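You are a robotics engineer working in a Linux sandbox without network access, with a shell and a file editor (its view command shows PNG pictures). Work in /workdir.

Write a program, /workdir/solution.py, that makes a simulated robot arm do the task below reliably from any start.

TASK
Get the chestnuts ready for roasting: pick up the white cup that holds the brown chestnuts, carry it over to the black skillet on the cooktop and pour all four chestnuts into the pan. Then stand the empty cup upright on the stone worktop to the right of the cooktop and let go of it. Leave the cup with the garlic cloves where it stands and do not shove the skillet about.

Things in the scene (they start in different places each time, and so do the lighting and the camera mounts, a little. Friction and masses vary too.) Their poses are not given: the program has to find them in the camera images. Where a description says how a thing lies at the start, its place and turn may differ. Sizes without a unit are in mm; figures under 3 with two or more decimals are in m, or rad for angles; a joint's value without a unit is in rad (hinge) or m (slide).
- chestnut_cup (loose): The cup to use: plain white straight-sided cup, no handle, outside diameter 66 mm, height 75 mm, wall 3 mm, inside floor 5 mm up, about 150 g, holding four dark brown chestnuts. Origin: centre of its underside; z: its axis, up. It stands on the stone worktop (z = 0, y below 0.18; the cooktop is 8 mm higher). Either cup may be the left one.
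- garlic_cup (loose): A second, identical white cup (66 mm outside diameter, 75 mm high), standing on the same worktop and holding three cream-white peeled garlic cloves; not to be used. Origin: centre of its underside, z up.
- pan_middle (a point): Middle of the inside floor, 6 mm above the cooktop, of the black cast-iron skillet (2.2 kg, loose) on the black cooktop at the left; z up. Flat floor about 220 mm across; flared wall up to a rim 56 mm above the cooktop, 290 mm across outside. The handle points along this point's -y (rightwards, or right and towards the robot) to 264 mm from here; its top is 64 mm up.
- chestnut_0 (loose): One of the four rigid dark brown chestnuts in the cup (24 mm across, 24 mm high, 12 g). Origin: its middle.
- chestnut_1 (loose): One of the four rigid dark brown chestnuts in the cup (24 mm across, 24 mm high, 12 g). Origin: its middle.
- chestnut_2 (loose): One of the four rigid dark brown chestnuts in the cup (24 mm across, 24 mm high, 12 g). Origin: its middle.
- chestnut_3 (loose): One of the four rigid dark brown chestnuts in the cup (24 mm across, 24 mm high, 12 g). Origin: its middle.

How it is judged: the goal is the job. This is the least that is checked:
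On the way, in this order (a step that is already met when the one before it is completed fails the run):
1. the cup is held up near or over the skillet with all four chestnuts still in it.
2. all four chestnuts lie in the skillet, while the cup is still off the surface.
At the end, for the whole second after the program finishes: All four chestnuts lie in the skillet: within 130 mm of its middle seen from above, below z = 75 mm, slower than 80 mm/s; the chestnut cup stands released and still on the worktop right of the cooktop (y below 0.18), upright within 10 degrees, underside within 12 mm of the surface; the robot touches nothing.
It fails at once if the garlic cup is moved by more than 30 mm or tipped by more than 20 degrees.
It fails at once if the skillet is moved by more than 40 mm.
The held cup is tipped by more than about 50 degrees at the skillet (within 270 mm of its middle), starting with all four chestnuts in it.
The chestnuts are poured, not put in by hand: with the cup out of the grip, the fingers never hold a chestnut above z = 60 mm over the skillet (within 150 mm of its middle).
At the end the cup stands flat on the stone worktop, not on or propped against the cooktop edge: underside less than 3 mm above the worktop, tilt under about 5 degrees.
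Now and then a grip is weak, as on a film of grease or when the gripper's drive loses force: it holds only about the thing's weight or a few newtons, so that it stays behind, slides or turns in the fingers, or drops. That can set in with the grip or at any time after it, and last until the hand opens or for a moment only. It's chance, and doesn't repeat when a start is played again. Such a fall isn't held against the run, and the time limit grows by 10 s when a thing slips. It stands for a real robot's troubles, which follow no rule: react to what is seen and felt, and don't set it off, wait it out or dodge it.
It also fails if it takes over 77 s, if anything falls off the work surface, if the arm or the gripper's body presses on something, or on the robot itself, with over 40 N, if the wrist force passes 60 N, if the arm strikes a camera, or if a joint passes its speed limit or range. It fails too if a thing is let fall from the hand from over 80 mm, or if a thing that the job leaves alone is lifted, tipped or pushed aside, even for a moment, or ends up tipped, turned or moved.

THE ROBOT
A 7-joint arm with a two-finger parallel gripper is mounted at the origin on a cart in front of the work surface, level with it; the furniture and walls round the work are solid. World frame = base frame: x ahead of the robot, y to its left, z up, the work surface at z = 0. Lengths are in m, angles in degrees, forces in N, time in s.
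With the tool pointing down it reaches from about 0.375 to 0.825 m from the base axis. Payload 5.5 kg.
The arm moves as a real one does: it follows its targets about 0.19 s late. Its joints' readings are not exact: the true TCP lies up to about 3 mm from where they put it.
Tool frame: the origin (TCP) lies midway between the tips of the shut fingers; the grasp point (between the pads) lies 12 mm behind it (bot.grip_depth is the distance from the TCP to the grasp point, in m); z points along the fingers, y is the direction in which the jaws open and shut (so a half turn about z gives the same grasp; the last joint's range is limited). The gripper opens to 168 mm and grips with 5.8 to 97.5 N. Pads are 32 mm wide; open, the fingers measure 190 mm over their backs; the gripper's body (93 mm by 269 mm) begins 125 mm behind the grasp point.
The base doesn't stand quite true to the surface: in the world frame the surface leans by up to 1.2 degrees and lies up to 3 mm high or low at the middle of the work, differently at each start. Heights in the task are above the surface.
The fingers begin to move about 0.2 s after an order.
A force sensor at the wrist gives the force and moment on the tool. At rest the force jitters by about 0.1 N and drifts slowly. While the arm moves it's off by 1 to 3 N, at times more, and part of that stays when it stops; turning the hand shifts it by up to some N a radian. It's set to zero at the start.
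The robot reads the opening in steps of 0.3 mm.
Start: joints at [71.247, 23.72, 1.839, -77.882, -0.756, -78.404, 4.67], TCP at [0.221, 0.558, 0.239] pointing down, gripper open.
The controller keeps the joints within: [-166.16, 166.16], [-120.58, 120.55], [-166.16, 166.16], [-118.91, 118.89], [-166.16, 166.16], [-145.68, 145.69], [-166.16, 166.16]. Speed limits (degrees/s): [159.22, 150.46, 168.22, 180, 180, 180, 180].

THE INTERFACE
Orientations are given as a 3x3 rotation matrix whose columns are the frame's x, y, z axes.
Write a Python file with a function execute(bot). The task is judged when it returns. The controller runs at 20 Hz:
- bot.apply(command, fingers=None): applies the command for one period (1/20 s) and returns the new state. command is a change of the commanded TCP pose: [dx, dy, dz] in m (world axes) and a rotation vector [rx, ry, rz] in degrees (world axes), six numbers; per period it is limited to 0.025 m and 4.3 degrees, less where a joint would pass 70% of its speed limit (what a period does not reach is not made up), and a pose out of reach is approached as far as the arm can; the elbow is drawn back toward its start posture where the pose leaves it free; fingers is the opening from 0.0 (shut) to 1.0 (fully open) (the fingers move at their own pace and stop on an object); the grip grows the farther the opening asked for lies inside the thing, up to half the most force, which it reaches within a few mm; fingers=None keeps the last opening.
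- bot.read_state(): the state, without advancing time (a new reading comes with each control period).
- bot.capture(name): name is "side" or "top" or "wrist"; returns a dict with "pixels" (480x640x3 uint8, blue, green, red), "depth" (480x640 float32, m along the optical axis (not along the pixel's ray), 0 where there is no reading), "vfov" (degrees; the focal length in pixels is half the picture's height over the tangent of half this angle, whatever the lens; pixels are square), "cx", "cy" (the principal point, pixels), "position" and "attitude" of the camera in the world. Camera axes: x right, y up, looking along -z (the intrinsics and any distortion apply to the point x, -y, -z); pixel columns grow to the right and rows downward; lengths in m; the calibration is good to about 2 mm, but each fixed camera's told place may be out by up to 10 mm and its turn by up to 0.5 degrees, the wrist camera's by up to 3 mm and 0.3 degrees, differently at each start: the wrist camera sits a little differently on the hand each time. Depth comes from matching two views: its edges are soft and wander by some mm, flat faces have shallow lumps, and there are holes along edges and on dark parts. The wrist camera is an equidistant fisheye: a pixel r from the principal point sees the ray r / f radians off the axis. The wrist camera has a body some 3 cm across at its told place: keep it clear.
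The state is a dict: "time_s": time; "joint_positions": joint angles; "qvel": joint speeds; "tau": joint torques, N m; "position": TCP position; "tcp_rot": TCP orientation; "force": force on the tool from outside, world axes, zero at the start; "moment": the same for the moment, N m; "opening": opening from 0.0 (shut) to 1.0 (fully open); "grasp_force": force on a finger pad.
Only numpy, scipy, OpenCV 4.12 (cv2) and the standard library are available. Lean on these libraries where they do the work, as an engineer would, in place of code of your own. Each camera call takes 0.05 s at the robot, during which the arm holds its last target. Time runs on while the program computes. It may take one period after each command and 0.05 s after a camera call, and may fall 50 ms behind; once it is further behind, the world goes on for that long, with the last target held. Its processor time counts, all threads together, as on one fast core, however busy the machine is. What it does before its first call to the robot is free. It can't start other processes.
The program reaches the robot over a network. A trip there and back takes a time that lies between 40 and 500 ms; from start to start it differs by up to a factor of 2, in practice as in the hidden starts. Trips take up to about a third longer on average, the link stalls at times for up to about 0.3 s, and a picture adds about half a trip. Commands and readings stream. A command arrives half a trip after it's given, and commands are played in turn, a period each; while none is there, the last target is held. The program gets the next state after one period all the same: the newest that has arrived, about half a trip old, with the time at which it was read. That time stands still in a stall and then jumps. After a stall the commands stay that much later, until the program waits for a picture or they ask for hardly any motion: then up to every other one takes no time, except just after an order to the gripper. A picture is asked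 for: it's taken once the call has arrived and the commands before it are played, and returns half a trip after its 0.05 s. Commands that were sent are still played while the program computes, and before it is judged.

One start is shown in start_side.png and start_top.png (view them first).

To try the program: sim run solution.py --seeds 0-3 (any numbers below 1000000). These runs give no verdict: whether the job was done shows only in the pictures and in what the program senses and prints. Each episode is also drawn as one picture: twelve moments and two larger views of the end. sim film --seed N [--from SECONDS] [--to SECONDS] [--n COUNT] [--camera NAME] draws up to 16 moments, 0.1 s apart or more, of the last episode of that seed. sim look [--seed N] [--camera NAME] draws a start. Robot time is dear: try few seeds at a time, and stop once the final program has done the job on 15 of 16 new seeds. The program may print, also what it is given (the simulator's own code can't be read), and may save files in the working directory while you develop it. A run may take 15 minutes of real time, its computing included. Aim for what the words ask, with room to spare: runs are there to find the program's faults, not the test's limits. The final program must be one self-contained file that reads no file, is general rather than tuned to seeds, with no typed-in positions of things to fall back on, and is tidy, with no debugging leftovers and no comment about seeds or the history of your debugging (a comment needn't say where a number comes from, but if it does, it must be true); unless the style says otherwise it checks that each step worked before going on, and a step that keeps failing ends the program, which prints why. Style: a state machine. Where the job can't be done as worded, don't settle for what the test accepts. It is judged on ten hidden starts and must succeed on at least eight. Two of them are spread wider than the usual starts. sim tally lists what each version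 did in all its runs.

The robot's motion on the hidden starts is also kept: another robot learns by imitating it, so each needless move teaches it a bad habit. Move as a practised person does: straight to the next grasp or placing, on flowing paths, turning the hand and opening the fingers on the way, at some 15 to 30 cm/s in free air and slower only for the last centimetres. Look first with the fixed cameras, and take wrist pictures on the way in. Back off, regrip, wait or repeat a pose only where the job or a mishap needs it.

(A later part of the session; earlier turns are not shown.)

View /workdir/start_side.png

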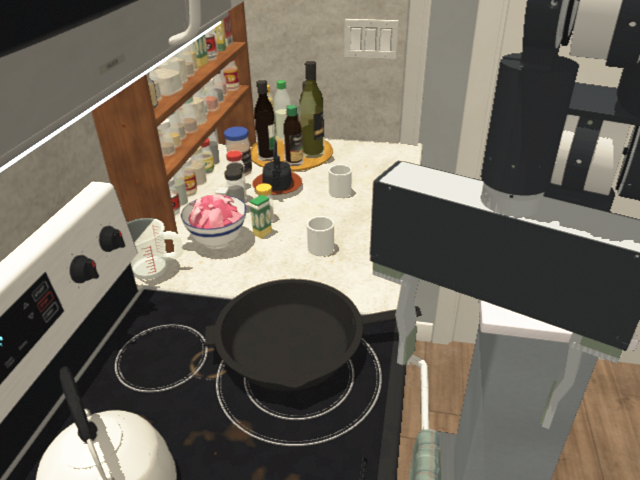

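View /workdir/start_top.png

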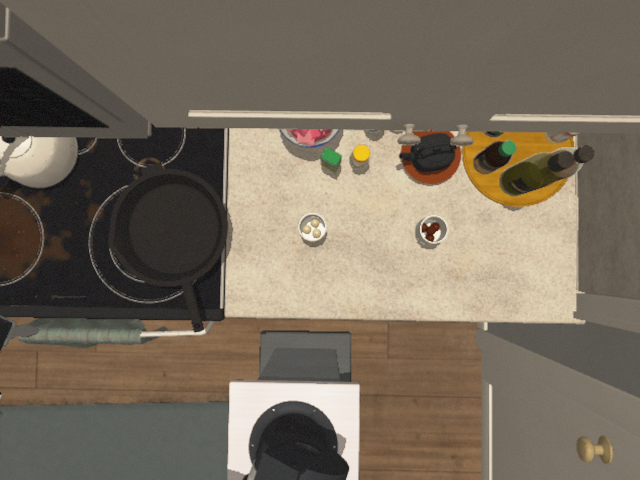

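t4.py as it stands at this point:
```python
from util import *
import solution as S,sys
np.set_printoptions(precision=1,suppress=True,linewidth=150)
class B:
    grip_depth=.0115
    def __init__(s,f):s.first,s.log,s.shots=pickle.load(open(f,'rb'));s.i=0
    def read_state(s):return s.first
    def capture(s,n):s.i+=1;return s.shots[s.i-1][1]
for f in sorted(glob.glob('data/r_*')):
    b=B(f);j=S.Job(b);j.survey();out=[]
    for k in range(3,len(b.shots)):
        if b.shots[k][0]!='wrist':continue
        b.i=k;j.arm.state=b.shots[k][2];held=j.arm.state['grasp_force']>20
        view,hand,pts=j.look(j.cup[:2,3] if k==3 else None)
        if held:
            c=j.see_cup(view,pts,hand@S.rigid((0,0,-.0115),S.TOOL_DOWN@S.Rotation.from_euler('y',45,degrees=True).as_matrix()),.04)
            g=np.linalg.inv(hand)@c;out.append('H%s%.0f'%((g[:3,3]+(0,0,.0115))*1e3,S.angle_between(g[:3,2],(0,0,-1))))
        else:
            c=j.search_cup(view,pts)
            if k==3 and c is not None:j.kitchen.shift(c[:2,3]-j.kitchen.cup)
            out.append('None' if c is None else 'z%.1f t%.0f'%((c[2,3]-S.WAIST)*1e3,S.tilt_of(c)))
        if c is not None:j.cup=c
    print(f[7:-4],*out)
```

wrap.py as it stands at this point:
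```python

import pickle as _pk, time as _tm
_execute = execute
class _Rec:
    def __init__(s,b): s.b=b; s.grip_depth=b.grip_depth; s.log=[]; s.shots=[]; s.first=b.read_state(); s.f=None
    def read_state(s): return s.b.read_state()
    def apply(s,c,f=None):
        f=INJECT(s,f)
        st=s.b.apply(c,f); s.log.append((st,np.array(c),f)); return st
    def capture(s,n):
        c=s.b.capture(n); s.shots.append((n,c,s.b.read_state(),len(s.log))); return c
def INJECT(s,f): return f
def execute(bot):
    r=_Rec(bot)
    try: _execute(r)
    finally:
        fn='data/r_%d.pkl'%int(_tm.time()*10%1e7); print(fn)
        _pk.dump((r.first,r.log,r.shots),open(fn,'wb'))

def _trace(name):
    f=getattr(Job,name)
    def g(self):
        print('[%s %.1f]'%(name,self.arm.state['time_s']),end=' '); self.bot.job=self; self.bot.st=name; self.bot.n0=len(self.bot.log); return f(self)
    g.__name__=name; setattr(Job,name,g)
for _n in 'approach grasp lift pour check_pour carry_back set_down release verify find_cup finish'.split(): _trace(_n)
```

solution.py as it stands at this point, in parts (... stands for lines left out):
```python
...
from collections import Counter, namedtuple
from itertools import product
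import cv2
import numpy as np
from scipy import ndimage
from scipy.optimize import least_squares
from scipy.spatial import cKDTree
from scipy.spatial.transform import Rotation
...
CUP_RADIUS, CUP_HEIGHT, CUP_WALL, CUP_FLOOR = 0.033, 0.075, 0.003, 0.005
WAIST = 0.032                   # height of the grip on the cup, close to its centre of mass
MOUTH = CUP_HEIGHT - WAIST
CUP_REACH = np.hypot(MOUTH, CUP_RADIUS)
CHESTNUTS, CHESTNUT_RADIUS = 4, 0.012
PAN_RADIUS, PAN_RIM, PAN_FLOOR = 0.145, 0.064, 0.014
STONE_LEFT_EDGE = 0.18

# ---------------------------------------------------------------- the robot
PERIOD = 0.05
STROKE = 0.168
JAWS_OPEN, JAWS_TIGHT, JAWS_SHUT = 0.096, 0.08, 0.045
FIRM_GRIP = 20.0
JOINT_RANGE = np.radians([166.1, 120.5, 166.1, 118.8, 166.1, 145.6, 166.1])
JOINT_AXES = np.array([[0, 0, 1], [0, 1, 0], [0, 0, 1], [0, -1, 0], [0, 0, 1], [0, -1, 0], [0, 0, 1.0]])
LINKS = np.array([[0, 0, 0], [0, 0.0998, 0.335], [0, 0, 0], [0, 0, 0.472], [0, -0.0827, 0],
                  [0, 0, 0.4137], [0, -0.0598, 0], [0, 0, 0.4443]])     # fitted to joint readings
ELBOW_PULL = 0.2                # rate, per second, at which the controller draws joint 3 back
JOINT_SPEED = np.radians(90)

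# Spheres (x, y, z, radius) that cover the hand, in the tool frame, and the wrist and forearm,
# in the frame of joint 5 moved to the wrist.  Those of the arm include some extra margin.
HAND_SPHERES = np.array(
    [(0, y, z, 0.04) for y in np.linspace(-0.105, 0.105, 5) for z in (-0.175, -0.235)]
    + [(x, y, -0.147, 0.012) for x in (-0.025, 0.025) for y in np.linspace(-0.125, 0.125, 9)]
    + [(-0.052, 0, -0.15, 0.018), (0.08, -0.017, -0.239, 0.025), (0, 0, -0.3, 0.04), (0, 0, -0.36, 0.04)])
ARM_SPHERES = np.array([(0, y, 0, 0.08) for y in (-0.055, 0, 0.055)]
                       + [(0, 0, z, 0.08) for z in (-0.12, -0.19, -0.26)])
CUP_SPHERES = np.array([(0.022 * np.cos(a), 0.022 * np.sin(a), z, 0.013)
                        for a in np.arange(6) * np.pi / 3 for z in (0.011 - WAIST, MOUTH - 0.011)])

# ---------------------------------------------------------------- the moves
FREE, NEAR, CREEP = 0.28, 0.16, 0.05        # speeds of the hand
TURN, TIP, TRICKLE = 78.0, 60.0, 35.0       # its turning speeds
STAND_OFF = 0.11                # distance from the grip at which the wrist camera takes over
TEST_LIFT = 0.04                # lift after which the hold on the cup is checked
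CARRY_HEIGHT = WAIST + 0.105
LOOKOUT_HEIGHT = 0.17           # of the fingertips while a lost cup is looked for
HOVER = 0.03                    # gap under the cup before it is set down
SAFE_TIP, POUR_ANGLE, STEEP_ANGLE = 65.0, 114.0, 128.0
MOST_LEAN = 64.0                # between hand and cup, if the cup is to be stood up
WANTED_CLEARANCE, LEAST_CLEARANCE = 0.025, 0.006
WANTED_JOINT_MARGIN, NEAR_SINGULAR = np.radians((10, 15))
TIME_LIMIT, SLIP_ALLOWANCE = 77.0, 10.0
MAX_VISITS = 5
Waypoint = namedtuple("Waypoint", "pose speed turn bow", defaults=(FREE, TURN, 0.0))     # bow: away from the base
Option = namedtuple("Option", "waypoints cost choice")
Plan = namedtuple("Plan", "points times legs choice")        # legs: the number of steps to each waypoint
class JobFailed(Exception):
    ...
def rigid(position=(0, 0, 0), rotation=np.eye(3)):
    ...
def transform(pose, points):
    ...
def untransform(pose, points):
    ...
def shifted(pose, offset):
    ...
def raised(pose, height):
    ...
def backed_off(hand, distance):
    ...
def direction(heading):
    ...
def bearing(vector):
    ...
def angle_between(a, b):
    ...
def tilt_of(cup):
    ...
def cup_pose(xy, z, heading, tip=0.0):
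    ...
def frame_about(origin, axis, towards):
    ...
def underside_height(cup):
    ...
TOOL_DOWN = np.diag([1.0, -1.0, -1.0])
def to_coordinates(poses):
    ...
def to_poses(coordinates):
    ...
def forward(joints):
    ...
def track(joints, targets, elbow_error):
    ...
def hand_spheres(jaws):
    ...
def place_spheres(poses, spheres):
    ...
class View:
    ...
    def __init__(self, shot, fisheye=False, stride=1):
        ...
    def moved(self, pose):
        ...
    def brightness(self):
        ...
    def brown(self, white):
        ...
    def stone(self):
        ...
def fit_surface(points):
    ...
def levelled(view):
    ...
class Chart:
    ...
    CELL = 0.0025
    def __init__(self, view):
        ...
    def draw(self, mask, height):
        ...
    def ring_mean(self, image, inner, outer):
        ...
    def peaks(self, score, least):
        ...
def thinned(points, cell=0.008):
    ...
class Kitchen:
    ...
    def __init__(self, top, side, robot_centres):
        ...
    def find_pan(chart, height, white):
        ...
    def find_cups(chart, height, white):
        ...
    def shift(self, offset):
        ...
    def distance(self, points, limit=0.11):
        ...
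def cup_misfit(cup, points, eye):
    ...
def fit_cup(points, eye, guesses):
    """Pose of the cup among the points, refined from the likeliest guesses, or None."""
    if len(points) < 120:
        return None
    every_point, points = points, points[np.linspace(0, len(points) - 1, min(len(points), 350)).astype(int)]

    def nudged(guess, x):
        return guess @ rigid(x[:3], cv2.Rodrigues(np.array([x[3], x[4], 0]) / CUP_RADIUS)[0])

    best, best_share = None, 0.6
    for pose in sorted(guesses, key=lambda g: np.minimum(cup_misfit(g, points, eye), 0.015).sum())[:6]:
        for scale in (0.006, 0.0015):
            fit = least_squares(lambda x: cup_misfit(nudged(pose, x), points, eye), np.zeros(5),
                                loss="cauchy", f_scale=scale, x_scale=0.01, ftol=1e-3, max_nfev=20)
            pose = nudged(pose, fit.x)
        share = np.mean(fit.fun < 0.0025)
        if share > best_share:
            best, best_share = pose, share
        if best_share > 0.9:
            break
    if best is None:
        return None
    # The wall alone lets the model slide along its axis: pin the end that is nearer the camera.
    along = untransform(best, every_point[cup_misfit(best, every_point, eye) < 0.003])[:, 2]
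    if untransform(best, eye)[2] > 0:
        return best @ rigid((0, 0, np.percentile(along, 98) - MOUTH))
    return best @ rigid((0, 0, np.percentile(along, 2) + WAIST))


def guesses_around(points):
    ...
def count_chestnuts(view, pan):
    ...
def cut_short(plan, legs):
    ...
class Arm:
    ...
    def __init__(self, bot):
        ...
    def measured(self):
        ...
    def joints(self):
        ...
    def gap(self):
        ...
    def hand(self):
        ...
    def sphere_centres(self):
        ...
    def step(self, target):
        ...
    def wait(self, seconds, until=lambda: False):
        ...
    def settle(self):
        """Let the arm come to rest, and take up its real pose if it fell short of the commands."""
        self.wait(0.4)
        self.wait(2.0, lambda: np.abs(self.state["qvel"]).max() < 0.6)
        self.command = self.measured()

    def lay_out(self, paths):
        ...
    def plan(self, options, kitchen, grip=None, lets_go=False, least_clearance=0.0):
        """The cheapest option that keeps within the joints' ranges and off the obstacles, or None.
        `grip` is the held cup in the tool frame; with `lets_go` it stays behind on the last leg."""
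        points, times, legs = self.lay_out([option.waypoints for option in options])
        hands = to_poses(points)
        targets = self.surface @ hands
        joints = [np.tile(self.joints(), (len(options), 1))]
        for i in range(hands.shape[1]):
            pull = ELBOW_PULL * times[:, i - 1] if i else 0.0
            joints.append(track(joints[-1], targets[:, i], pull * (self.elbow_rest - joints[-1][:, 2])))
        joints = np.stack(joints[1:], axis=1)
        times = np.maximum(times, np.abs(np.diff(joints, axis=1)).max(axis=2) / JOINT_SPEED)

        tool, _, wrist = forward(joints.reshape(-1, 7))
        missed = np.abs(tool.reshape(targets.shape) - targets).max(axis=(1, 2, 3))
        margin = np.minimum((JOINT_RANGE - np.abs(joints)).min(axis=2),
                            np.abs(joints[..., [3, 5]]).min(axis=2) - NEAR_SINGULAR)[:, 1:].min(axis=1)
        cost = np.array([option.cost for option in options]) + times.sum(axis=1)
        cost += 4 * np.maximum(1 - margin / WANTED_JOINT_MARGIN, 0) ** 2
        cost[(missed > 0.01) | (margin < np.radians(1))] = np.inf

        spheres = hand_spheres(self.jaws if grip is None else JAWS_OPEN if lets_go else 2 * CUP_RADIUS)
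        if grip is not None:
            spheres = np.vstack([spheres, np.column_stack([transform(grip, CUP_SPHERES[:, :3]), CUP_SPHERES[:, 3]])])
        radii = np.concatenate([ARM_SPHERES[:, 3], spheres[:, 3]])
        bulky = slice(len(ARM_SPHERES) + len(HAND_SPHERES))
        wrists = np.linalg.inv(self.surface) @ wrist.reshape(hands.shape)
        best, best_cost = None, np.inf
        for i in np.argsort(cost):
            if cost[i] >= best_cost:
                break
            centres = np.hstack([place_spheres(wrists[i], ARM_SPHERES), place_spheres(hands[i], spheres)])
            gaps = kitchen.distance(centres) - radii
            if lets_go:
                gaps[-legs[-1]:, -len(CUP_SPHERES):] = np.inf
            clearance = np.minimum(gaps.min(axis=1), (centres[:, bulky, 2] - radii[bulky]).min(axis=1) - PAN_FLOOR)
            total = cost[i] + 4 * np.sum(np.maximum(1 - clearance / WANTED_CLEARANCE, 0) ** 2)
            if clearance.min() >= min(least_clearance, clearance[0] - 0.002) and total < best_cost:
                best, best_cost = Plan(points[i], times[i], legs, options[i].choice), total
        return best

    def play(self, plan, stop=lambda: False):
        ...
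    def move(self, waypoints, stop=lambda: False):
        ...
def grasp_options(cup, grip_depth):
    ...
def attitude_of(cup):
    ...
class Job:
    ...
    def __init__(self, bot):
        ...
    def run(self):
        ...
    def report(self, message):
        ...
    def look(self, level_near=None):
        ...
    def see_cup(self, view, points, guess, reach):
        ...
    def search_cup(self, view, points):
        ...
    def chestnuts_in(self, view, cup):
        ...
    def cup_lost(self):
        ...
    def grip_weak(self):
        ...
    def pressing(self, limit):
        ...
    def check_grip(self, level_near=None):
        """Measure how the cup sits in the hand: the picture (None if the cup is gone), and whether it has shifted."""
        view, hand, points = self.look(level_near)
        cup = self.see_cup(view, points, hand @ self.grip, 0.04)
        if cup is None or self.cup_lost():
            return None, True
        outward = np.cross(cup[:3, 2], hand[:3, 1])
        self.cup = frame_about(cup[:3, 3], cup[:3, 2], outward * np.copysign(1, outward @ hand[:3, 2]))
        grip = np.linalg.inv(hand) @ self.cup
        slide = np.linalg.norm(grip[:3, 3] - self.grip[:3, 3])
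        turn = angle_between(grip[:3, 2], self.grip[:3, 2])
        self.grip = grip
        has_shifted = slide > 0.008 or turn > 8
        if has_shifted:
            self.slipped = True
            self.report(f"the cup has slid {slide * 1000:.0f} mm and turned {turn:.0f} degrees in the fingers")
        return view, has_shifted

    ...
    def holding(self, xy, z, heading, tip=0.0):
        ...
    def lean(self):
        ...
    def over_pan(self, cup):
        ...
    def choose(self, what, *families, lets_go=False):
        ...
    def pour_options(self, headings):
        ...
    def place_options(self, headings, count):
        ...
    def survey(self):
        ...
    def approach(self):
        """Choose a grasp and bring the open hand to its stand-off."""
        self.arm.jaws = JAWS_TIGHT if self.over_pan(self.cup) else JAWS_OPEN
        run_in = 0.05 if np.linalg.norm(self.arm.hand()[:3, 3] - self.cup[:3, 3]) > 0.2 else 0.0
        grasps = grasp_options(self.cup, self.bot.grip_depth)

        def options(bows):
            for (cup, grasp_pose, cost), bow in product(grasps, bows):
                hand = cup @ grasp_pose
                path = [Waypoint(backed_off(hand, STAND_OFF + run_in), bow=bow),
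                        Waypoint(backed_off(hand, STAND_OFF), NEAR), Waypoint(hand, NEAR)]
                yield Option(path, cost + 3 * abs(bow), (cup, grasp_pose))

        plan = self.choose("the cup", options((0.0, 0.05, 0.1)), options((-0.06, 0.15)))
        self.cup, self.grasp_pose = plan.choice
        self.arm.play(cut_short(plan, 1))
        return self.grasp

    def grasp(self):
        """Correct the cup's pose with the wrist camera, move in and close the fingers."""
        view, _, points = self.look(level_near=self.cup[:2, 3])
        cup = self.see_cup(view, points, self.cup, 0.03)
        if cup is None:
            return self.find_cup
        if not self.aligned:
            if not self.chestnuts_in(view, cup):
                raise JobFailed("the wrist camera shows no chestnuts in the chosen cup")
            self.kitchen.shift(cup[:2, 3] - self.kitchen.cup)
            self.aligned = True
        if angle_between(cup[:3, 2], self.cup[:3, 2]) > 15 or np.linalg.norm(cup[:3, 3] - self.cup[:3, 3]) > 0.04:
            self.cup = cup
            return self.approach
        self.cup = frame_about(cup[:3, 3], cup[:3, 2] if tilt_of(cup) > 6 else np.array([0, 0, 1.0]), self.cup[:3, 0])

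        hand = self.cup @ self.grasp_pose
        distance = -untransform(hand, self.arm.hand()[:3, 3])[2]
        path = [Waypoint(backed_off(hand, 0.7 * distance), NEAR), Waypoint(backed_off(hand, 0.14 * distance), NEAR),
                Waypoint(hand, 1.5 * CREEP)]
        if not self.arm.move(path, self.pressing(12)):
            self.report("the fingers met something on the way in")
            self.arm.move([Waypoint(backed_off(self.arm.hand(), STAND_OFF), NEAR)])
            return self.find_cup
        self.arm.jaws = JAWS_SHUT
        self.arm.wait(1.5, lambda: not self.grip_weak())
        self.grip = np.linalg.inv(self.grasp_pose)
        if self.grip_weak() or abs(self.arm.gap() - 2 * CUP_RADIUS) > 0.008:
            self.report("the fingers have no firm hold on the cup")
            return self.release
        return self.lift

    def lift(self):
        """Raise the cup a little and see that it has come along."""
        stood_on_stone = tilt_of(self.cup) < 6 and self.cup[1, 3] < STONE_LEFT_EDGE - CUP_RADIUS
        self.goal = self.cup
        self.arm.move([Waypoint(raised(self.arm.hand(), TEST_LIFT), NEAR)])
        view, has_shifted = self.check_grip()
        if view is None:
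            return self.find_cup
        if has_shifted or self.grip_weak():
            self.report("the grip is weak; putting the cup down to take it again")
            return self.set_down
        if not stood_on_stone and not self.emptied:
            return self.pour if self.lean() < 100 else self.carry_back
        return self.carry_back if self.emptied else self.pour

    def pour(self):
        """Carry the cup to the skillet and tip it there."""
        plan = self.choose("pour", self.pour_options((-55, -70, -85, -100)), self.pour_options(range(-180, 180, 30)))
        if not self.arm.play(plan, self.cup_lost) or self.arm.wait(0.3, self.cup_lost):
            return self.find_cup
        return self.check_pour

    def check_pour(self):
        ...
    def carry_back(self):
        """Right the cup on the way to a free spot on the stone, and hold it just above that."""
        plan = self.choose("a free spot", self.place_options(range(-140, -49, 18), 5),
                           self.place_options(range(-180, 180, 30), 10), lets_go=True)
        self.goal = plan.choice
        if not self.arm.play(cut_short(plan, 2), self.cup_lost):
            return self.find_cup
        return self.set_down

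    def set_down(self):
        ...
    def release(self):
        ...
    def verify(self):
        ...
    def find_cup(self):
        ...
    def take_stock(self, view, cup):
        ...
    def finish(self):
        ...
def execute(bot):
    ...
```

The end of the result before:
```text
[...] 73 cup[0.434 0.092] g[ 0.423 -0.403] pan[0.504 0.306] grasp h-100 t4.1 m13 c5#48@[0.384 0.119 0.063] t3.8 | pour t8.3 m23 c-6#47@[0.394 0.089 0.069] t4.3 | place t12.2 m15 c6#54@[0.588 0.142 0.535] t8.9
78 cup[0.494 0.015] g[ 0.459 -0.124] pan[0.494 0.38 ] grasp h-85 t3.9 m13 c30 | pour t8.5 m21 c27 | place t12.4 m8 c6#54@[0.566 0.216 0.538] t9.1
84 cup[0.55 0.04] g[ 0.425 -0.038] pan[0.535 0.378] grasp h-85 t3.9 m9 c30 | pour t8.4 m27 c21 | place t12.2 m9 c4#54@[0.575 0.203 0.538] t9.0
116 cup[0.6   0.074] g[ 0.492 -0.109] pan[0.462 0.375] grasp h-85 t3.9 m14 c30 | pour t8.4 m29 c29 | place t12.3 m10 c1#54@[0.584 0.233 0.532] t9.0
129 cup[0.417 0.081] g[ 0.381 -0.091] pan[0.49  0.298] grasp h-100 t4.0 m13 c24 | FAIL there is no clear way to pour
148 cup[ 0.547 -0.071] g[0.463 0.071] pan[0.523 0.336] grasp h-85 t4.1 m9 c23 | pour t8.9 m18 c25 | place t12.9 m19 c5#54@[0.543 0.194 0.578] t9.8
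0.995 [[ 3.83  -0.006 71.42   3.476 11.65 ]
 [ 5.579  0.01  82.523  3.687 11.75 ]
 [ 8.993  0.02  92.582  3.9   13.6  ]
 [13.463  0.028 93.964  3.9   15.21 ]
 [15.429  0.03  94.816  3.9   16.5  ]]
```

```bash
cd /workdir; python3 - <<'E'
s=open('solution.py').read()
def rep(a,b):
    global s
    assert s.count(a)==1,(s.count(a),a)
    s=s.replace(a,b)
rep("Waypoint(backed_off(hand, STAND_OFF), NEAR), Waypoint(hand, NEAR)]","Waypoint(backed_off(hand, STAND_OFF), NEAR), Waypoint(hand, NEAR),\n                        Waypoint(raised(hand, 2 * TEST_LIFT))]")
rep("cut_short(plan, 1)","cut_short(plan, 2)")
rep("(0, y, 0, 0.08)","(0, y, 0, 0.085)")
rep("total = cost[i] + 4 *","total = cost[i] + 6 *")
rep("np.percentile(along, 98)","np.percentile(along, 99.3)");rep("np.percentile(along, 2)","np.percentile(along, 0.7)")
rep('''        stood_on_stone = tilt_of(self.cup) < 6 and self.cup[1, 3] < STONE_LEFT_EDGE - CUP_RADIUS
''','')
rep('''        if not stood_on_stone and not self.emptied:
            return self.pour if self.lean() < 100 else self.carry_back
        return self.carry_back if self.emptied else self.pour
''','''        if tilt_of(self.cup) > 135 or (tilt_of(self.cup) > 80 and self.lean() < MOST_LEAN):
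            self.emptied = not self.chestnuts_in(view, self.cup)
        return self.carry_back if self.emptied else self.pour
''')
rep('''        if not self.arm.play(plan, self.cup_lost) or self.arm.wait(0.3, self.cup_lost):
            return self.find_cup
        return self.check_pour
''','''        bumped = self.pressing(BUMP)

        def trouble():
            return self.cup_lost() or bumped() or (self.grip_weak() and not self.over_pan(self.arm.hand() @ self.grip))

        if not self.arm.play(plan, trouble) or self.arm.wait(0.3, trouble):
            return self.check_hold
        return self.check_pour

    def check_hold(self):
        """After a bump or a loss of grip on the way: put the cup down to take it again, if it is still there."""
        self.report("the carry was interrupted")
        self.arm.settle()
        view, _ = self.check_grip()
        return self.find_cup if view is None else self.carry_back
''')
rep('''        if not self.arm.play(cut_short(plan, 2), self.cup_lost):
            return self.find_cup
''','''        bumped = self.pressing(BUMP)
        if not self.arm.play(cut_short(plan, 2), lambda: self.cup_lost() or bumped()):
            return self.check_hold
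''')
rep("self.pressing(12)","self.pressing(BUMP)")
rep("FIRM_GRIP = 20.0","FIRM_GRIP = 20.0                # force on a pad; a sound grip gives more than twice this\nBUMP = 12.0                     # change of the wrist force that means a contact")
rep('''        if cup is None or self.cup_lost():
            return None, True
''','''        if cup is None or self.cup_lost() or abs(untransform(hand, cup[:3, 3])[1]) > 0.015:
            return None, True
''')
rep('''        self.arm.wait(1.5, lambda''','''        self.arm.wait(1.6, lambda''')
rep('''        self.wait(0.4)
        self.wait(2.0, lambda: np.abs(self.state["qvel"]).max() < 0.6)''','''        self.wait(0.3)
        self.wait(2.0, lambda: np.abs(self.state["qvel"]).max() < 0.6)''')
open('solution.py','w').write(s)
E
sed -i 's/check_pour carry_back/check_pour check_hold carry_back/' wrap.py
python3 t4.py | head -8;  python3 mc.py 60 l;python3 mc.py 40 u; python3 mc.py 60 a
```

```text
2166263 z-0.0 t1 H[ 1.  -2.9  0.1]45 H[ 1.2 -3.   0.1]44 H[ 0.8 -3.   0.3]45 z-0.5 t1
2166474 z0.0 t1 H[ 0.8 -0.2 -1.1]38 H[ 1.  -0.3 -0.7]38 H[ 0.7 -0.3 -0.7]38 z0.1 t1
2169440 z-0.4 t1 H[ 2.2 -0.8 -1.4]45 H[ 2.4 -0.9 -1.3]45 H[ 2.3 -0.8 -1.3]45 z-0.7 t0
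2169467 z-0.2 t0 H[ 0.3  0.1 -0.6]45 H[ 0.4  0.1 -0.6]45 H[ 0.3  0.  -0.4]45 z-0.5 t0
2169468 z-0.4 t0 H[ 1.3 -0.7 -1.2]45 H[ 1.4 -0.9 -1. ]45 H[ 1.3 -0.9 -1. ]45 z-0.8 t0
2169560 z-0.1 t1 H[ 0.3  0.3 -0.7]38 H[ 0.5 -0.  -0.5]38 H[ 0.4 -0.  -0.4]38 z-0.4 t1
2170373 z-0.2 t0 H[ 1.7 -1.5 -1.1]45 H[ 1.9 -1.4 -1.1]45 H[ 1.8 -1.5 -1.1]45 z-2.1 t0
2170525 z0.3 t0 H[-0.5 -1.7  0.8]38 H[-0.3 -1.7  0.8]38 H[-0.4 -1.6  0.9]38 z-0.5 t0
0 cup[ 0.38  -0.411] g[0.565 0.055] pan[0.523 0.302] grasp h-145 t5.3 m5 c25 | pour t11.3 m17 c18 | drop [-0.049 -0.014] -123 | grasp h147 t14.0 m3 c19 | lean 58 | pour t17.7 m3 c25 | place t22.8 m13 c14
3 cup[ 0.562 -0.117] g[ 0.393 -0.195] pan[0.451 0.298] grasp h-85 t4.3 m14 c25 | pour t9.2 m19 c25 | drop [-0.001 -0.011] 15 | grasp h-75 t12.5 m21 c14 | lean 58 | pour t16.4 m24 c17 | FAIL there is no clear way to a free spot
4 cup[ 0.604 -0.378] g[ 0.516 -0.224] pan[0.563 0.331] grasp h-85 t5.2 m8 c10#0@[ 0.7   -0.269  0.161] t5.2 | pour t11.2 m20 c10 | drop [ 0.008 -0.009] -78 | grasp h-78 t13.5 m21 c24 | lean 45 | FAIL there is no clear way to pour
5 cup[ 0.494 -0.271] g[ 0.383 -0.221] pan[0.545 0.367] grasp h-115 t4.8 m11 c25 | pour t10.5 m16 c25 | drop [0.003 0.001] -36 | grasp h54 t13.1 m16 c8#25@[0.585 0.226 0.082] t13.1 | lean 45 | FAIL there is no clear way to pour
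6 cup[ 0.459 -0.225] g[ 0.607 -0.091] pan[0.51  0.311] grasp h-115 t4.7 m12 c25 | pour t10.0 m16 c25 | drop [-0.01  -0.021] -40 | grasp h50 t12.5 m17 c19 | lean 45 | FAIL there is no clear way to pour
8 cup[ 0.446 -0.01 ] g[ 0.579 -0.217] pan[0.483 0.388] grasp h-85 t3.9 m9 c25 | pour t8.7 m12 c25 | drop [0.02  0.016] -43 | grasp h47 t11.0 m27 c16 | lean 45 | FAIL there is no clear way to pour
9 cup[0.576 0.057] g[ 0.376 -0.193] pan[0.553 0.304] grasp h-85 t3.8 m14 c23 | pour t8.1 m18 c19 | drop [0.005 0.   ] -9 | FAIL there is no clear way to the cup
10 cup[ 0.568 -0.244] g[ 0.508 -0.028] pan[0.564 0.295] grasp h-85 t4.8 m10 c15 | pour t10.1 m19 c11 | drop [0.04  0.052] -141 | grasp h129 t13.2 m12 c12 | lean 58 | FAIL there is no clear way to pour
11 cup[ 0.514 -0.405] g[0.406 0.063] pan[0.457 0.33 ] grasp h-115 t5.3 m6 c25 | pour t11.3 m19 c25 | drop [ 0.009 -0.003] -140 | grasp h130 t14.4 m1 c21 | lean 58 | FAIL there is no clear way to pour
13 cup[ 0.565 -0.284] g[0.389 0.072] pan[0.552 0.373] grasp h-115 t4.9 m7 c23 | pour t10.6 m17 c24 | drop [ 0. -0.] -68 | grasp h22 t12.9 m17 c22 | lean 45 | FAIL there is no clear way to pour
16 cup[ 0.393 -0.239] g[ 0.519 -0.409] pan[0.514 0.322] grasp h-115 t4.7 m7 c25 | pour t10.1 m15 c25 | drop [0.057 0.016] -96 | grasp h-6 t12.5 m6 c9#32@[0.616 0.344 0.058] t12.4 | lean 58 | FAIL there is no clear way to pour
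17 cup[ 0.473 -0.102] g[ 0.547 -0.412] pan[0.55  0.289] grasp h-85 t4.2 m9 c25 | pour t9.0 m9 c24 | drop [0.037 0.021] -146 | grasp h124 t12.1 m7 c25 | lean 58 | FAIL there is no clear way to pour
18 cup[ 0.437 -0.377] g[ 0.603 -0.127] pan[0.492 0.356] grasp h-130 t5.2 m6 c25 | pour t11.2 m13 c25 | drop [-0.04   0.006] 0 | grasp h90 t14.4 m13 c16 | lean 45 | FAIL there is no clear way to pour
19 cup[ 0.436 -0.389] g[ 0.445 -0.047] pan[0.495 0.381] grasp h-130 t5.2 m6 c25 | pour t11.3 m25 c24 | drop [-0.014  0.035] -72 | grasp h18 t13.5 m13 c17 | lean 45 | pour t16.6 m13 c18 | place t21.8 m12 c7#54@[0.577 0.192 0.532] t17.3
20 cup[ 0.399 -0.148] g[ 0.468 -0.383] pan[0.476 0.325] grasp h-100 t4.3 m7 c25 | pour t9.4 m7 c25 | drop [-0.024 -0.065] -57 | grasp h-147 t11.9 m12 c5#47@[0.414 0.233 0.048] t11.8 | lean 45 | FAIL there is no clear way to pour
21 cup[ 0.54  -0.374] g[0.521 0.09 ] pan[0.542 0.343] grasp h-100 t5.2 m8 c25 | pour t11.3 m4 c20 | drop [ 0.008 -0.002] -60 | grasp h30 t13.8 m3 c20 | lean 45 | FAIL there is no clear way to pour
22 cup[0.574 0.015] g[ 0.382 -0.131] pan[0.488 0.294] grasp h-85 t3.9 m9 c20 | pour t8.3 m14 c21 | drop [-0.003  0.   ] -58 | grasp h32 t10.6 m15 c24 | lean 45 | FAIL there is no clear way to pour
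23 cup[ 0.401 -0.361] g[0.527 0.024] pan[0.53  0.347] grasp h-145 t5.2 m9 c25 | pour t11.1 m18 c18 | drop [-0.003 -0.015] -60 | grasp h30 t13.4 m19 c20 | lean 45 | FAIL there is no clear way to pour
24 cup[ 0.58  -0.375] g[0.548 0.007] pan[0.483 0.319] grasp h-85 t5.2 m6 c19 | pour t11.1 m14 c20 | drop [ 0.027 -0.01 ] -65 | grasp h-65 t13.4 m15 c20 | lean 45 | FAIL there is no clear way to pour
25 cup[ 0.422 -0.229] g[ 0.37 -0.32] pan[0.461 0.27 ] grasp h-115 t4.6 m10 c25 | pour t9.8 m18 c25 | drop [0.04  0.038] -27 | grasp h63 t12.4 m24 c-1#8@[0.537 0.123 0.094] t12.4 | lean 45 | FAIL there is no clear way to pour
26 cup[ 0.386 -0.049] g[ 0.565 -0.135] pan[0.504 0.298] grasp h-100 t4.1 m9 c25 | pour t8.7 m11 c25 | drop [-0.011 -0.004] -59 | grasp h31 t11.0 m16 c25 | lean 45 | FAIL there is no clear way to pour
28 cup[ 0.554 -0.403] g[ 0.382 -0.249] pan[0.551 0.376] grasp h-100 t5.3 m8 c17 | pour t11.4 m18 c19 | drop [-0.065 -0.014] -99 | grasp h171 t13.8 m18 c-3#0@[0.615 0.226 0.094] t13.8 | lean 45 | pour t17.0 m9 c-3#0@[0.615 0.226 0.095] t13.8 | place t20.9 m9 c19
30 cup[ 0.392 -0.112] g[0.558 0.031] pan[0.471 0.321] grasp h-100 t4.3 m9 c25 | pour t9.2 m8 c25 | drop [-0.006  0.005] -54 | grasp h36 t11.6 m12 c23 | lean 45 | pour t14.9 m11 c-2#54@[0.56  0.234 0.546] t12.5 | place t18.5 m12 c23
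32 cup[ 0.461 -0.252] g[0.535 0.086] pan[0.461 0.339] grasp h-115 t4.7 m11 c25 | pour t10.2 m20 c25 | drop [ 0.023 -0.041] -117 | grasp h153 t12.9 m10 c7#40@[0.523 0.231 0.079] t12.9 | lean 58 | pour t16.5 m9 c14 | place t21.2 m9 c25
34 cup[ 0.589 -0.068] g[ 0.553 -0.327] pan[0.441 0.375] grasp h-85 t4.1 m12 c25 | pour t9.1 m19 c25 | drop [ 0.059 -0.037] -115 | grasp h-25 t12.7 m6 c-2#37@[0.537 0.31  0.053] t12.6 | lean 90 | pour t16.8 m6 c4#37@[0.531 0.313 0.052] t12.7 | place t20.0 m10 c25
35 cup[0.594 0.072] g[ 0.393 -0.42 ] pan[0.484 0.325] grasp h-100 t4.1 m17 c25 | pour t8.4 m23 c20 | drop [ 0.024 -0.059] -71 | grasp h-71 t11.0 m27 c10#39@[0.564 0.249 0.068] t10.8 | lean 45 | FAIL there is no clear way to pour
36 cup[0.499 0.035] g[ 0.429 -0.346] pan[0.463 0.318] grasp h-85 t3.8 m9 c25 | pour t8.2 m20 c25 | drop [-0.016 -0.024] -122 | grasp h148 t11.1 m2 c25 | lean 58 | pour t14.8 m2 c25 | place t18.7 m9 c24
37 cup[ 0.387 -0.055] g[ 0.447 -0.186] pan[0.532 0.349] grasp h-100 t4.1 m8 c25 | pour t8.9 m11 c25 | drop [0.002 0.004] -40 | grasp h50 t11.5 m15 c17 | lean 45 | FAIL there is no clear way to pour
38 cup[ 0.543 -0.09 ] g[ 0.594 -0.399] pan[0.503 0.3  ] grasp h-85 t4.1 m8 c25 | pour t8.9 m16 c25 | drop [-0.032  0.013] -58 | grasp h-58 t11.2 m17 c22 | lean 45 | FAIL there is no clear way to pour
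39 cup[ 0.403 -0.261] g[ 0.509 -0.009] pan[0.505 0.335] grasp h-130 t4.8 m11 c25 | pour t10.4 m15 c25 | drop [ 0.015 -0.006] -73 | grasp h17 t12.7 m16 c23 | lean 45 | FAIL there is no clear way to pour
40 cup[ 0.596 -0.389] g[0.536 0.06 ] pan[0.535 0.353] grasp h-85 t5.3 m7 c4#10@[ 0.712 -0.275  0.123] t5.3 | pour t11.3 m16 c5#10@[ 0.712 -0.275  0.125] t5.3 | drop [-0.019 -0.014] -106 | grasp h164 t13.6 m13 c24 | lean 45 | pour t16.8 m8 c25 | place t20.7 m8 c25
43 cup[0.375 0.016] g[ 0.511 -0.303] pan[0.525 0.275] grasp h-100 t4.1 m13 c24 | pour t8.7 m16 c19 | drop [-0.016  0.009] -48 | grasp h42 t11.1 m20 c20 | lean 45 | FAIL there is no clear way to pour
45 cup[0.521 0.017] g[ 0.544 -0.145] pan[0.515 0.333] grasp h-85 t3.9 m14 c25 | pour t8.4 m18 c25 | drop [ 0.012 -0.03 ] -33 | grasp h57 t11.3 m18 c5#50@[0.527 0.209 0.075] t11.0 | lean 58 | FAIL there is no clear way to pour
46 cup[ 0.435 -0.097] g[ 0.594 -0.376] pan[0.558 0.279] grasp h-100 t4.1 m7 c25 | pour t8.8 m15 c20 | drop [-0.054 -0.004] -69 | grasp h-69 t11.1 m20 c12 | lean 45 | FAIL there is no clear way to pour
47 cup[ 0.482 -0.366] g[ 0.602 -0.253] pan[0.536 0.36 ] grasp h-115 t5.1 m6 c18 | pour t11.1 m15 c19 | drop [-0.06  -0.005] -111 | grasp h159 t13.6 m10 c9#47@[0.431 0.368 0.049] t13.5 | lean 58 | pour t17.0 m12 c15 | place t20.8 m17 c0#54@[0.552 0.238 0.552] t17.6
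49 cup[ 0.464 -0.096] g[ 0.527 -0.413] pan[0.487 0.341] grasp h-100 t4.1 m9 c25 | pour t9.0 m13 c25 | drop [-0.07  -0.004] -142 | grasp h-52 t15.1 m10 c-4#47@[0.382 0.368 0.034] t14.8 | lean 90 | FAIL there is no clear way to pour
51 cup[ 0.563 -0.039] g[ 0.471 -0.164] pan[0.563 0.307] grasp h-85 t4.0 m12 c25 | pour t8.6 m20 c16 | drop [0.031 0.046] -29 | grasp h61 t11.6 m20 c-5#27@[0.598 0.168 0.072] t11.6 | lean 58 | FAIL there is no clear way to pour
52 cup[ 0.495 -0.417] g[0.502 0.084] pan[0.52  0.339] grasp h-115 t5.3 m4 c25 | pour t11.4 m17 c25 | drop [0.    0.001] -68 | grasp h22 t13.6 m18 c22 | lean 45 | FAIL there is no clear way to pour
55 cup[ 0.422 -0.3  ] g[ 0.488 -0.028] pan[0.548 0.374] grasp h-130 t4.9 m10 c25 | pour t10.7 m16 c25 | drop [0.06  0.027] -28 | grasp h62 t13.7 m16 c-1#55@[0.646 0.079 0.522] t12.6 | lean 58 | FAIL there is no clear way to pour
56 cup[ 0.605 -0.043] g[ 0.501 -0.297] pan[0.534 0.272] grasp h-85 t4.1 m14 c25 | pour t8.7 m16 c25 | drop [-0.021 -0.013] -81 | grasp h-81 t11.0 m17 c24 | lean 45 | pour t14.2 m9 c4#54@[0.58  0.126 0.535] t11.8 | place t17.9 m9 c11
57 cup[ 0.572 -0.243] g[ 0.465 -0.339] pan[0.529 0.326] grasp h-85 t4.8 m11 c14 | pour t10.2 m15 c15 | drop [-0.013  0.049] -61 | grasp h29 t12.5 m16 c10#27@[0.446 0.208 0.089] t12.5 | lean 45 | FAIL there is no clear way to pour
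59 cup[ 0.398 -0.224] g[ 0.415 -0.337] pan[0.516 0.369] grasp h-115 t4.6 m9 c25 | pour t10.2 m16 c25 | drop [0.054 0.041] -77 | grasp h13 t12.6 m2 c1#37@[0.615 0.415 0.061] t12.5 | lean 58 | FAIL there is no clear way to pour
0.4666666666666667 [[ 1.901 -0.003 91.648  3.524 17.55 ]
 [ 3.53  -0.002 91.969  3.668 17.603]
 [ 7.651  0.015 92.829  3.9   20.   ]
 [ 9.55   0.025 93.733  3.9   21.748]
 [11.845  0.025 94.649  3.934 22.75 ]]
4 cup[ 0.604 -0.378] g[ 0.516 -0.224] pan[0.563 0.331] grasp h-85 t5.2 m8 c10#0@[ 0.7   -0.269  0.161] t5.2 | pour t11.2 m20 c10 | drop [ 0.008 -0.009] -78 | grasp h-85 t14.9 m18 c8#52@[0.505 0.402 0.576] t13.0 | lean 38 | pour t18.6 m18 c4#52@[0.53  0.404 0.553] t16.2 | place t22.2 m17 c19
8 cup[ 0.446 -0.01 ] g[ 0.579 -0.217] pan[0.483 0.388] grasp h-85 t3.9 m9 c25 | pour t8.7 m12 c25 | drop [0.02  0.016] -43 | grasp h-70 t12.3 m22 c3#54@[0.557 0.216 0.543] t9.8 | lean 45 | pour t16.0 m23 c25 | place t19.9 m12 c8#54@[0.558 0.216 0.536] t16.6
10 cup[ 0.568 -0.244] g[ 0.508 -0.028] pan[0.564 0.295] grasp h-85 t4.8 m10 c15 | pour t10.1 m19 c11 | drop [0.04  0.052] -141 | FAIL there is no clear way to the cup
15 cup[ 0.543 -0.24 ] g[0.48  0.087] pan[0.53  0.368] grasp h-85 t4.7 m8 c25 | pour t10.3 m14 c25 | drop [-0.056 -0.02 ] -101 | grasp h-100 t14.1 m13 c7#42@[0.43  0.359 0.036] t14.1 | lean 38 | pour t18.0 m13 c14 | place t21.9 m9 c17
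16 cup[ 0.393 -0.239] g[ 0.519 -0.409] pan[0.514 0.322] grasp h-115 t4.7 m7 c25 | pour t10.1 m15 c25 | drop [0.057 0.016] -96 | grasp h-85 t13.8 m16 c2#32@[0.616 0.357 0.05 ] t13.5 | lean 38 | pour t17.5 m10 c9#32@[0.61  0.345 0.037] t13.9 | place t21.1 m11 c25
17 cup[ 0.473 -0.102] g[ 0.547 -0.412] pan[0.55  0.289] grasp h-85 t4.2 m9 c25 | pour t9.0 m9 c24 | drop [0.037 0.021] -146 | grasp h-70 t12.5 m19 c7#54@[0.569 0.101 0.541] t10.1 | lean 45 | pour t16.4 m16 c14 | place t20.3 m15 c21
25 cup[ 0.422 -0.229] g[ 0.37 -0.32] pan[0.461 0.27 ] grasp h-115 t4.6 m10 c25 | pour t9.8 m18 c25 | drop [0.04  0.038] -27 | grasp h-100 t13.6 m15 c7#33@[0.55  0.324 0.062] t13.3 | lean 38 | pour t17.5 m9 c14 | place t21.0 m10 c25
28 cup[ 0.554 -0.403] g[ 0.382 -0.249] pan[0.551 0.376] grasp h-100 t5.3 m8 c17 | pour t11.4 m18 c19 | drop [-0.065 -0.014] -99 | grasp h-85 t15.0 m18 c-4#42@[0.439 0.362 0.036] t15.0 | lean 38 | pour t18.7 m16 c2#42@[0.446 0.363 0.037] t15.1 | place t22.4 m17 c22
34 cup[ 0.589 -0.068] g[ 0.553 -0.327] pan[0.441 0.375] grasp h-85 t4.1 m12 c25 | pour t9.1 m19 c25 | drop [ 0.059 -0.037] -115 | grasp h-40 t12.8 m21 c14 | lean 52 | pour t16.7 m21 c18 | place t20.6 m7 c6#54@[0.569 0.256 0.528] t17.2
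39 cup[ 0.403 -0.261] g[ 0.509 -0.009] pan[0.505 0.335] grasp h-130 t4.8 m11 c25 | pour t10.4 m15 c25 | drop [ 0.015 -0.006] -73 | grasp h-85 t14.0 m16 c7#54@[0.54  0.205 0.566] t11.5 | lean 45 | pour t17.7 m14 c21 | place t21.4 m8 c25
0.975 [[ 3.239 -0.004 91.953  3.854 19.15 ]
 [ 4.842  0.003 92.174  3.886 19.245]
 [ 8.166  0.015 92.627  3.9   21.4  ]
 [12.307  0.022 93.156  3.9   22.705]
 [14.474  0.025 93.729  3.9   23.1  ]]
1 cup[0.405 0.073] g[ 0.445 -0.2  ] pan[0.507 0.384] grasp h-100 t4.0 m12 c23 | pour t8.6 m16 c24 | drop [-0.027 -0.009] -170 | FAIL there is no clear way to the cup
3 cup[ 0.562 -0.117] g[ 0.393 -0.195] pan[0.451 0.298] grasp h-85 t4.3 m14 c25 | pour t9.2 m19 c25 | drop [-0.001 -0.011] -139 | grasp h131 t12.4 m1 c17 | lean 58 | FAIL there is no clear way to pour
4 cup[ 0.604 -0.378] g[ 0.516 -0.224] pan[0.563 0.331] grasp h-85 t5.2 m8 c10#0@[ 0.7   -0.269  0.161] t5.2 | pour t11.2 m20 c10 | drop [ 0.008 -0.009] 16 | FAIL there is no clear way to the cup
5 cup[ 0.494 -0.271] g[ 0.383 -0.221] pan[0.545 0.367] grasp h-115 t4.8 m11 c25 | pour t10.5 m16 c25 | drop [0.003 0.001] 180 | FAIL there is no clear way to the cup
6 cup[ 0.459 -0.225] g[ 0.607 -0.091] pan[0.51  0.311] grasp h-115 t4.7 m12 c25 | pour t10.0 m16 c25 | drop [-0.01  -0.021] -136 | grasp h134 t12.8 m9 c13 | lean 58 | pour t16.7 m9 c20 | place t21.2 m15 c7#28@[ 0.554 -0.072  0.084] t20.8
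7 cup[ 0.556 -0.303] g[0.442 0.034] pan[0.521 0.378] grasp h-100 t4.9 m9 c25 | pour t10.8 m18 c21 | drop [ 0.017 -0.055] -12 | grasp h-12 t13.9 m18 c1#56@[0.626 0.156 0.518] t12.2 | lean 58 | FAIL there is no clear way to pour
8 cup[ 0.446 -0.01 ] g[ 0.579 -0.217] pan[0.483 0.388] grasp h-85 t3.9 m9 c25 | pour t8.7 m12 c25 | drop [0.02  0.016] -8 | grasp h82 t11.7 m27 c8#51@[0.577 0.311 0.082] t11.4 | lean 45 | FAIL there is no clear way to pour
9 cup[0.576 0.057] g[ 0.376 -0.193] pan[0.553 0.304] grasp h-85 t3.8 m14 c23 | pour t8.1 m18 c19 | drop [0.005 0.   ] 119 | grasp h29 t11.8 m11 c18 | lean 45 | pour t16.9 m2 c19 | place t20.6 m2 c15
10 cup[ 0.568 -0.244] g[ 0.508 -0.028] pan[0.564 0.295] grasp h-85 t4.8 m10 c15 | pour t10.1 m19 c11 | drop [0.04  0.052] 88 | grasp h-2 t13.9 m1 c9#45@[0.527 0.4   0.075] t13.6 | lean 58 | FAIL there is no clear way to pour
11 cup[ 0.514 -0.405] g[0.406 0.063] pan[0.457 0.33 ] grasp h-115 t5.3 m6 c25 | pour t11.3 m19 c25 | drop [ 0.009 -0.003] 44 | grasp h-46 t14.9 m18 c20 | lean 58 | pour t19.1 m26 c17 | place t22.9 m18 c-6#54@[0.566 0.245 0.547] t19.6
13 cup[ 0.565 -0.284] g[0.389 0.072] pan[0.552 0.373] grasp h-115 t4.9 m7 c23 | pour t10.6 m17 c24 | drop [ 0. -0.] 175 | FAIL there is no clear way to the cup
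14 cup[0.539 0.027] g[ 0.524 -0.135] pan[0.548 0.313] grasp h-70 t3.8 m10 c22 | pour t8.1 m15 c23 | drop [-0.049  0.01 ] 26 | grasp h26 t14.1 m8 c1#52@[0.602 0.525 0.512] t10.7 | lean 90 | FAIL there is no clear way to pour
15 cup[ 0.543 -0.24 ] g[0.48  0.087] pan[0.53  0.368] grasp h-85 t4.7 m8 c25 | pour t10.3 m14 c25 | drop [-0.056 -0.02 ] 159 | grasp h69 t16.0 m2 c8#37@[0.451 0.31  0.031] t15.8 | lean 90 | FAIL there is no clear way to pour
16 cup[ 0.393 -0.239] g[ 0.519 -0.409] pan[0.514 0.322] grasp h-115 t4.7 m7 c25 | pour t10.1 m15 c25 | drop [0.057 0.016] 109 | grasp h19 t13.7 m13 c3#32@[0.615 0.356 0.048] t13.6 | lean 45 | pour t16.9 m13 c10 | place t20.5 m14 c25
17 cup[ 0.473 -0.102] g[ 0.547 -0.412] pan[0.55  0.289] grasp h-85 t4.2 m9 c25 | pour t9.0 m9 c24 | drop [0.037 0.021] 179 | FAIL there is no clear way to the cup
18 cup[ 0.437 -0.377] g[ 0.603 -0.127] pan[0.492 0.356] grasp h-130 t5.2 m6 c25 | pour t11.2 m13 c25 | drop [-0.04   0.006] -136 | grasp h134 t14.1 m1 c11 | lean 58 | FAIL there is no clear way to pour
19 cup[ 0.436 -0.389] g[ 0.445 -0.047] pan[0.495 0.381] grasp h-130 t5.2 m6 c25 | pour t11.3 m25 c24 | drop [-0.014  0.035] 150 | FAIL there is no clear way to the cup
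20 cup[ 0.399 -0.148] g[ 0.468 -0.383] pan[0.476 0.325] grasp h-100 t4.3 m7 c25 | pour t9.4 m7 c25 | drop [-0.024 -0.065] -18 | grasp h72 t12.5 m12 c-6#43@[0.445 0.203 0.053] t12.2 | lean 58 | pour t16.4 m22 c-3#49@[0.464 0.205 0.051] t12.6 | place t20.6 m13 c7#54@[0.547 0.213 0.549] t16.9
21 cup[ 0.54  -0.374] g[0.521 0.09 ] pan[0.542 0.343] grasp h-100 t5.2 m8 c25 | pour t11.3 m4 c20 | drop [ 0.008 -0.002] 63 | grasp h-27 t14.9 m3 c20 | lean 90 | pour t17.9 m9 c2#52@[0.588 0.412 0.518] t17.1 | FAIL there is no clear way to a free spot
22 cup[0.574 0.015] g[ 0.382 -0.131] pan[0.488 0.294] grasp h-85 t3.9 m9 c20 | pour t8.3 m14 c21 | drop [-0.003  0.   ] -61 | grasp h-61 t10.6 m15 c22 | lean 45 | FAIL there is no clear way to pour
23 cup[ 0.401 -0.361] g[0.527 0.024] pan[0.53  0.347] grasp h-145 t5.2 m9 c25 | pour t11.1 m18 c18 | drop [-0.003 -0.015] -11 | grasp h79 t14.3 m19 c3#55@[0.648 0.072 0.518] t12.8 | lean 58 | FAIL there is no clear way to pour
24 cup[ 0.58  -0.375] g[0.548 0.007] pan[0.483 0.319] grasp h-85 t5.2 m6 c19 | pour t11.1 m14 c20 | drop [ 0.027 -0.01 ] -169 | grasp h-169 t16.9 m14 c9#52@[0.604 0.527 0.502] t13.6 | lean 90 | FAIL there is no clear way to pour
27 cup[ 0.399 -0.252] g[ 0.593 -0.009] pan[0.531 0.308] grasp h-130 t4.8 m11 c25 | pour t10.2 m14 c25 | drop [-0.004  0.013] 160 | grasp h70 t13.5 m5 c3#54@[0.571 0.097 0.544] t11.4 | lean 90 | FAIL there is no clear way to pour
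28 cup[ 0.554 -0.403] g[ 0.382 -0.249] pan[0.551 0.376] grasp h-100 t5.3 m8 c17 | pour t11.4 m18 c19 | drop [-0.065 -0.014] 103 | grasp h103 t15.1 m18 c-4#42@[0.44  0.356 0.037] t14.9 | lean 45 | pour t20.6 m3 c2#42@[0.447 0.357 0.037] t15.1 | place t24.4 m15 c12
30 cup[ 0.392 -0.112] g[0.558 0.031] pan[0.471 0.321] grasp h-100 t4.3 m9 c25 | pour t9.2 m8 c25 | drop [-0.006  0.005] 33 | grasp h123 t12.9 m12 c17 | lean 58 | FAIL there is no clear way to pour
31 cup[ 0.531 -0.174] g[ 0.533 -0.399] pan[0.557 0.278] grasp h-85 t4.5 m8 c25 | pour t9.4 m14 c19 | drop [ 0.012 -0.002] -71 | grasp h19 t11.8 m20 c21 | lean 45 | FAIL there is no clear way to pour
32 cup[ 0.461 -0.252] g[0.535 0.086] pan[0.461 0.339] grasp h-115 t4.7 m11 c25 | pour t10.2 m20 c25 | drop [ 0.023 -0.041] -15 | grasp h-105 t13.0 m22 c9#56@[0.603 0.161 0.52 ] t11.4 | lean 58 | FAIL there is no clear way to pour
33 cup[ 0.428 -0.394] g[ 0.397 -0.242] pan[0.498 0.338] grasp h-130 t5.2 m5 c23 | pour t11.3 m14 c24 | drop [ 0.018 -0.051] -173 | FAIL there is no clear way to the cup
34 cup[ 0.589 -0.068] g[ 0.553 -0.327] pan[0.441 0.375] grasp h-85 t4.1 m12 c25 | pour t9.1 m19 c25 | drop [ 0.059 -0.037] -138 | grasp h132 t12.3 m1 c-6#32@[0.537 0.312 0.034] t12.3 | lean 58 | FAIL there is no clear way to pour
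37 cup[ 0.387 -0.055] g[ 0.447 -0.186] pan[0.532 0.349] grasp h-100 t4.1 m8 c25 | pour t8.9 m11 c25 | drop [0.002 0.004] -141 | grasp h129 t11.9 m9 c17 | lean 58 | FAIL there is no clear way to pour
38 cup[ 0.543 -0.09 ] g[ 0.594 -0.399] pan[0.503 0.3  ] grasp h-85 t4.1 m8 c25 | pour t8.9 m16 c25 | drop [-0.032  0.013] -6 | grasp h-96 t12.1 m17 c9#56@[0.612 0.156 0.515] t10.3 | lean 58 | pour t16.0 m17 c-2#53@[0.583 0.4   0.527] t12.9 | place t20.0 m17 c18
40 cup[ 0.596 -0.389] g[0.536 0.06 ] pan[0.535 0.353] grasp h-85 t5.3 m7 c4#10@[ 0.712 -0.275  0.123] t5.3 | pour t11.3 m16 c5#10@[ 0.712 -0.275  0.125] t5.3 | drop [-0.019 -0.014] 83 | grasp h-7 t15.3 m6 c19 | lean 45 | pour t21.0 m5 c20 | place t24.8 m12 c24
41 cup[0.4  0.01] g[ 0.574 -0.238] pan[0.564 0.362] grasp h-85 t3.9 m8 c25 | pour t8.6 m8 c17 | drop [-0.022  0.036] 44 | FAIL there is no clear way to the cup
42 cup[ 0.576 -0.057] g[0.393 0.087] pan[0.541 0.323] grasp h-85 t4.1 m12 c25 | pour t8.8 m16 c25 | drop [0.038 0.04 ] -18 | grasp h72 t11.9 m17 c1#56@[0.599 0.06  0.537] t10.6 | lean 58 | FAIL there is no clear way to pour
43 cup[0.375 0.016] g[ 0.511 -0.303] pan[0.525 0.275] grasp h-100 t4.1 m13 c24 | pour t8.7 m16 c19 | drop [-0.016  0.009] -18 | grasp h72 t11.8 m20 c3#55@[0.613 0.009 0.529] t10.7 | lean 58 | FAIL there is no clear way to pour
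44 cup[ 0.409 -0.244] g[ 0.533 -0.099] pan[0.456 0.301] grasp h-115 t4.7 m8 c23 | pour t10.0 m17 c24 | drop [ 0.027 -0.011] 154 | grasp h-116 t15.0 m7 c25 | lean 58 | pour t21.1 m7 c9#52@[0.535 0.292 0.567] t18.0 | place t25.1 m3 c9#10@[ 0.578 -0.074  0.083] t24.4
45 cup[0.521 0.017] g[ 0.544 -0.145] pan[0.515 0.333] grasp h-85 t3.9 m14 c25 | pour t8.4 m18 c25 | drop [ 0.012 -0.03 ] 131 | grasp h41 t12.1 m4 c20 | lean 45 | pour t17.4 m2 c22 | place t21.1 m10 c24
46 cup[ 0.435 -0.097] g[ 0.594 -0.376] pan[0.558 0.279] grasp h-100 t4.1 m7 c25 | pour t8.8 m15 c20 | drop [-0.054 -0.004] 89 | grasp h-1 t12.2 m5 c8#42@[0.458 0.285 0.039] t11.9 | lean 90 | pour t15.7 m6 c7#52@[0.576 0.299 0.53 ] t14.7 | FAIL there is no clear way to a free spot
47 cup[ 0.482 -0.366] g[ 0.602 -0.253] pan[0.536 0.36 ] grasp h-115 t5.1 m6 c18 | pour t11.1 m15 c19 | drop [-0.06  -0.005] -115 | grasp h155 t13.6 m10 c11 | lean 58 | pour t17.2 m10 c16 | place t20.9 m17 c0#54@[0.552 0.239 0.552] t17.7
48 cup[ 0.512 -0.145] g[ 0.555 -0.311] pan[0.49  0.341] grasp h-85 t4.4 m9 c25 | pour t9.5 m12 c25 | drop [-0.006  0.001] -44 | grasp h46 t11.9 m14 c23 | lean 45 | FAIL there is no clear way to pour
49 cup[ 0.464 -0.096] g[ 0.527 -0.413] pan[0.487 0.341] grasp h-100 t4.1 m9 c25 | pour t9.0 m13 c25 | drop [-0.07  -0.004] -140 | grasp h130 t12.6 m8 c0#47@[0.381 0.366 0.053] t12.6 | lean 90 | FAIL there is no clear way to pour
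51 cup[ 0.563 -0.039] g[ 0.471 -0.164] pan[0.563 0.307] grasp h-85 t4.0 m12 c25 | pour t8.6 m20 c16 | drop [0.031 0.046] 90 | grasp h-0 t12.2 m14 c5#54@[0.543 0.187 0.57 ] t9.8 | lean 58 | FAIL there is no clear way to pour
52 cup[ 0.495 -0.417] g[0.502 0.084] pan[0.52  0.339] grasp h-115 t5.3 m4 c25 | pour t11.4 m17 c25 | drop [0.    0.001] 161 | grasp h71 t14.7 m5 c-4#54@[0.58  0.124 0.545] t12.6 | lean 90 | FAIL there is no clear way to pour
55 cup[ 0.422 -0.3  ] g[ 0.488 -0.028] pan[0.548 0.374] grasp h-130 t4.9 m10 c25 | pour t10.7 m16 c25 | drop [0.06  0.027] -3 | FAIL there is no clear way to the cup
57 cup[ 0.572 -0.243] g[ 0.465 -0.339] pan[0.529 0.326] grasp h-85 t4.8 m11 c14 | pour t10.2 m15 c15 | drop [-0.013  0.049] -59 | grasp h31 t12.6 m16 c9#27@[0.455 0.205 0.089] t12.6 | lean 45 | FAIL there is no clear way to pour
58 cup[ 0.443 -0.348] g[0.496 0.061] pan[0.48  0.376] grasp h-130 t5.1 m8 c25 | pour t11.1 m23 c25 | drop [ 0.018 -0.006] -28 | grasp h-28 t13.6 m26 c11 | lean 45 | FAIL there is no clear way to pour
59 cup[ 0.398 -0.224] g[ 0.415 -0.337] pan[0.516 0.369] grasp h-115 t4.6 m9 c25 | pour t10.2 m16 c25 | drop [0.054 0.041] 156 | grasp h66 t13.9 m3 c-8#54@[0.562 0.209 0.558] t11.3 | lean 45 | pour t17.4 m3 c3#32@[0.584 0.448 0.047] t14.0 | place t22.0 m2 c9#52@[0.542 0.275 0.555] t19.6
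0.4166666666666667 [[  1.741  -0.008  88.686   3.73   17.2  ]
 [  2.233  -0.006  89.851   3.819  18.06 ]
 [  6.997   0.013  93.211   3.9    20.9  ]
 [  9.497   0.023  97.751   4.094  25.04 ]
 [  9.987   0.025 100.089   4.175  27.7  ]]
```

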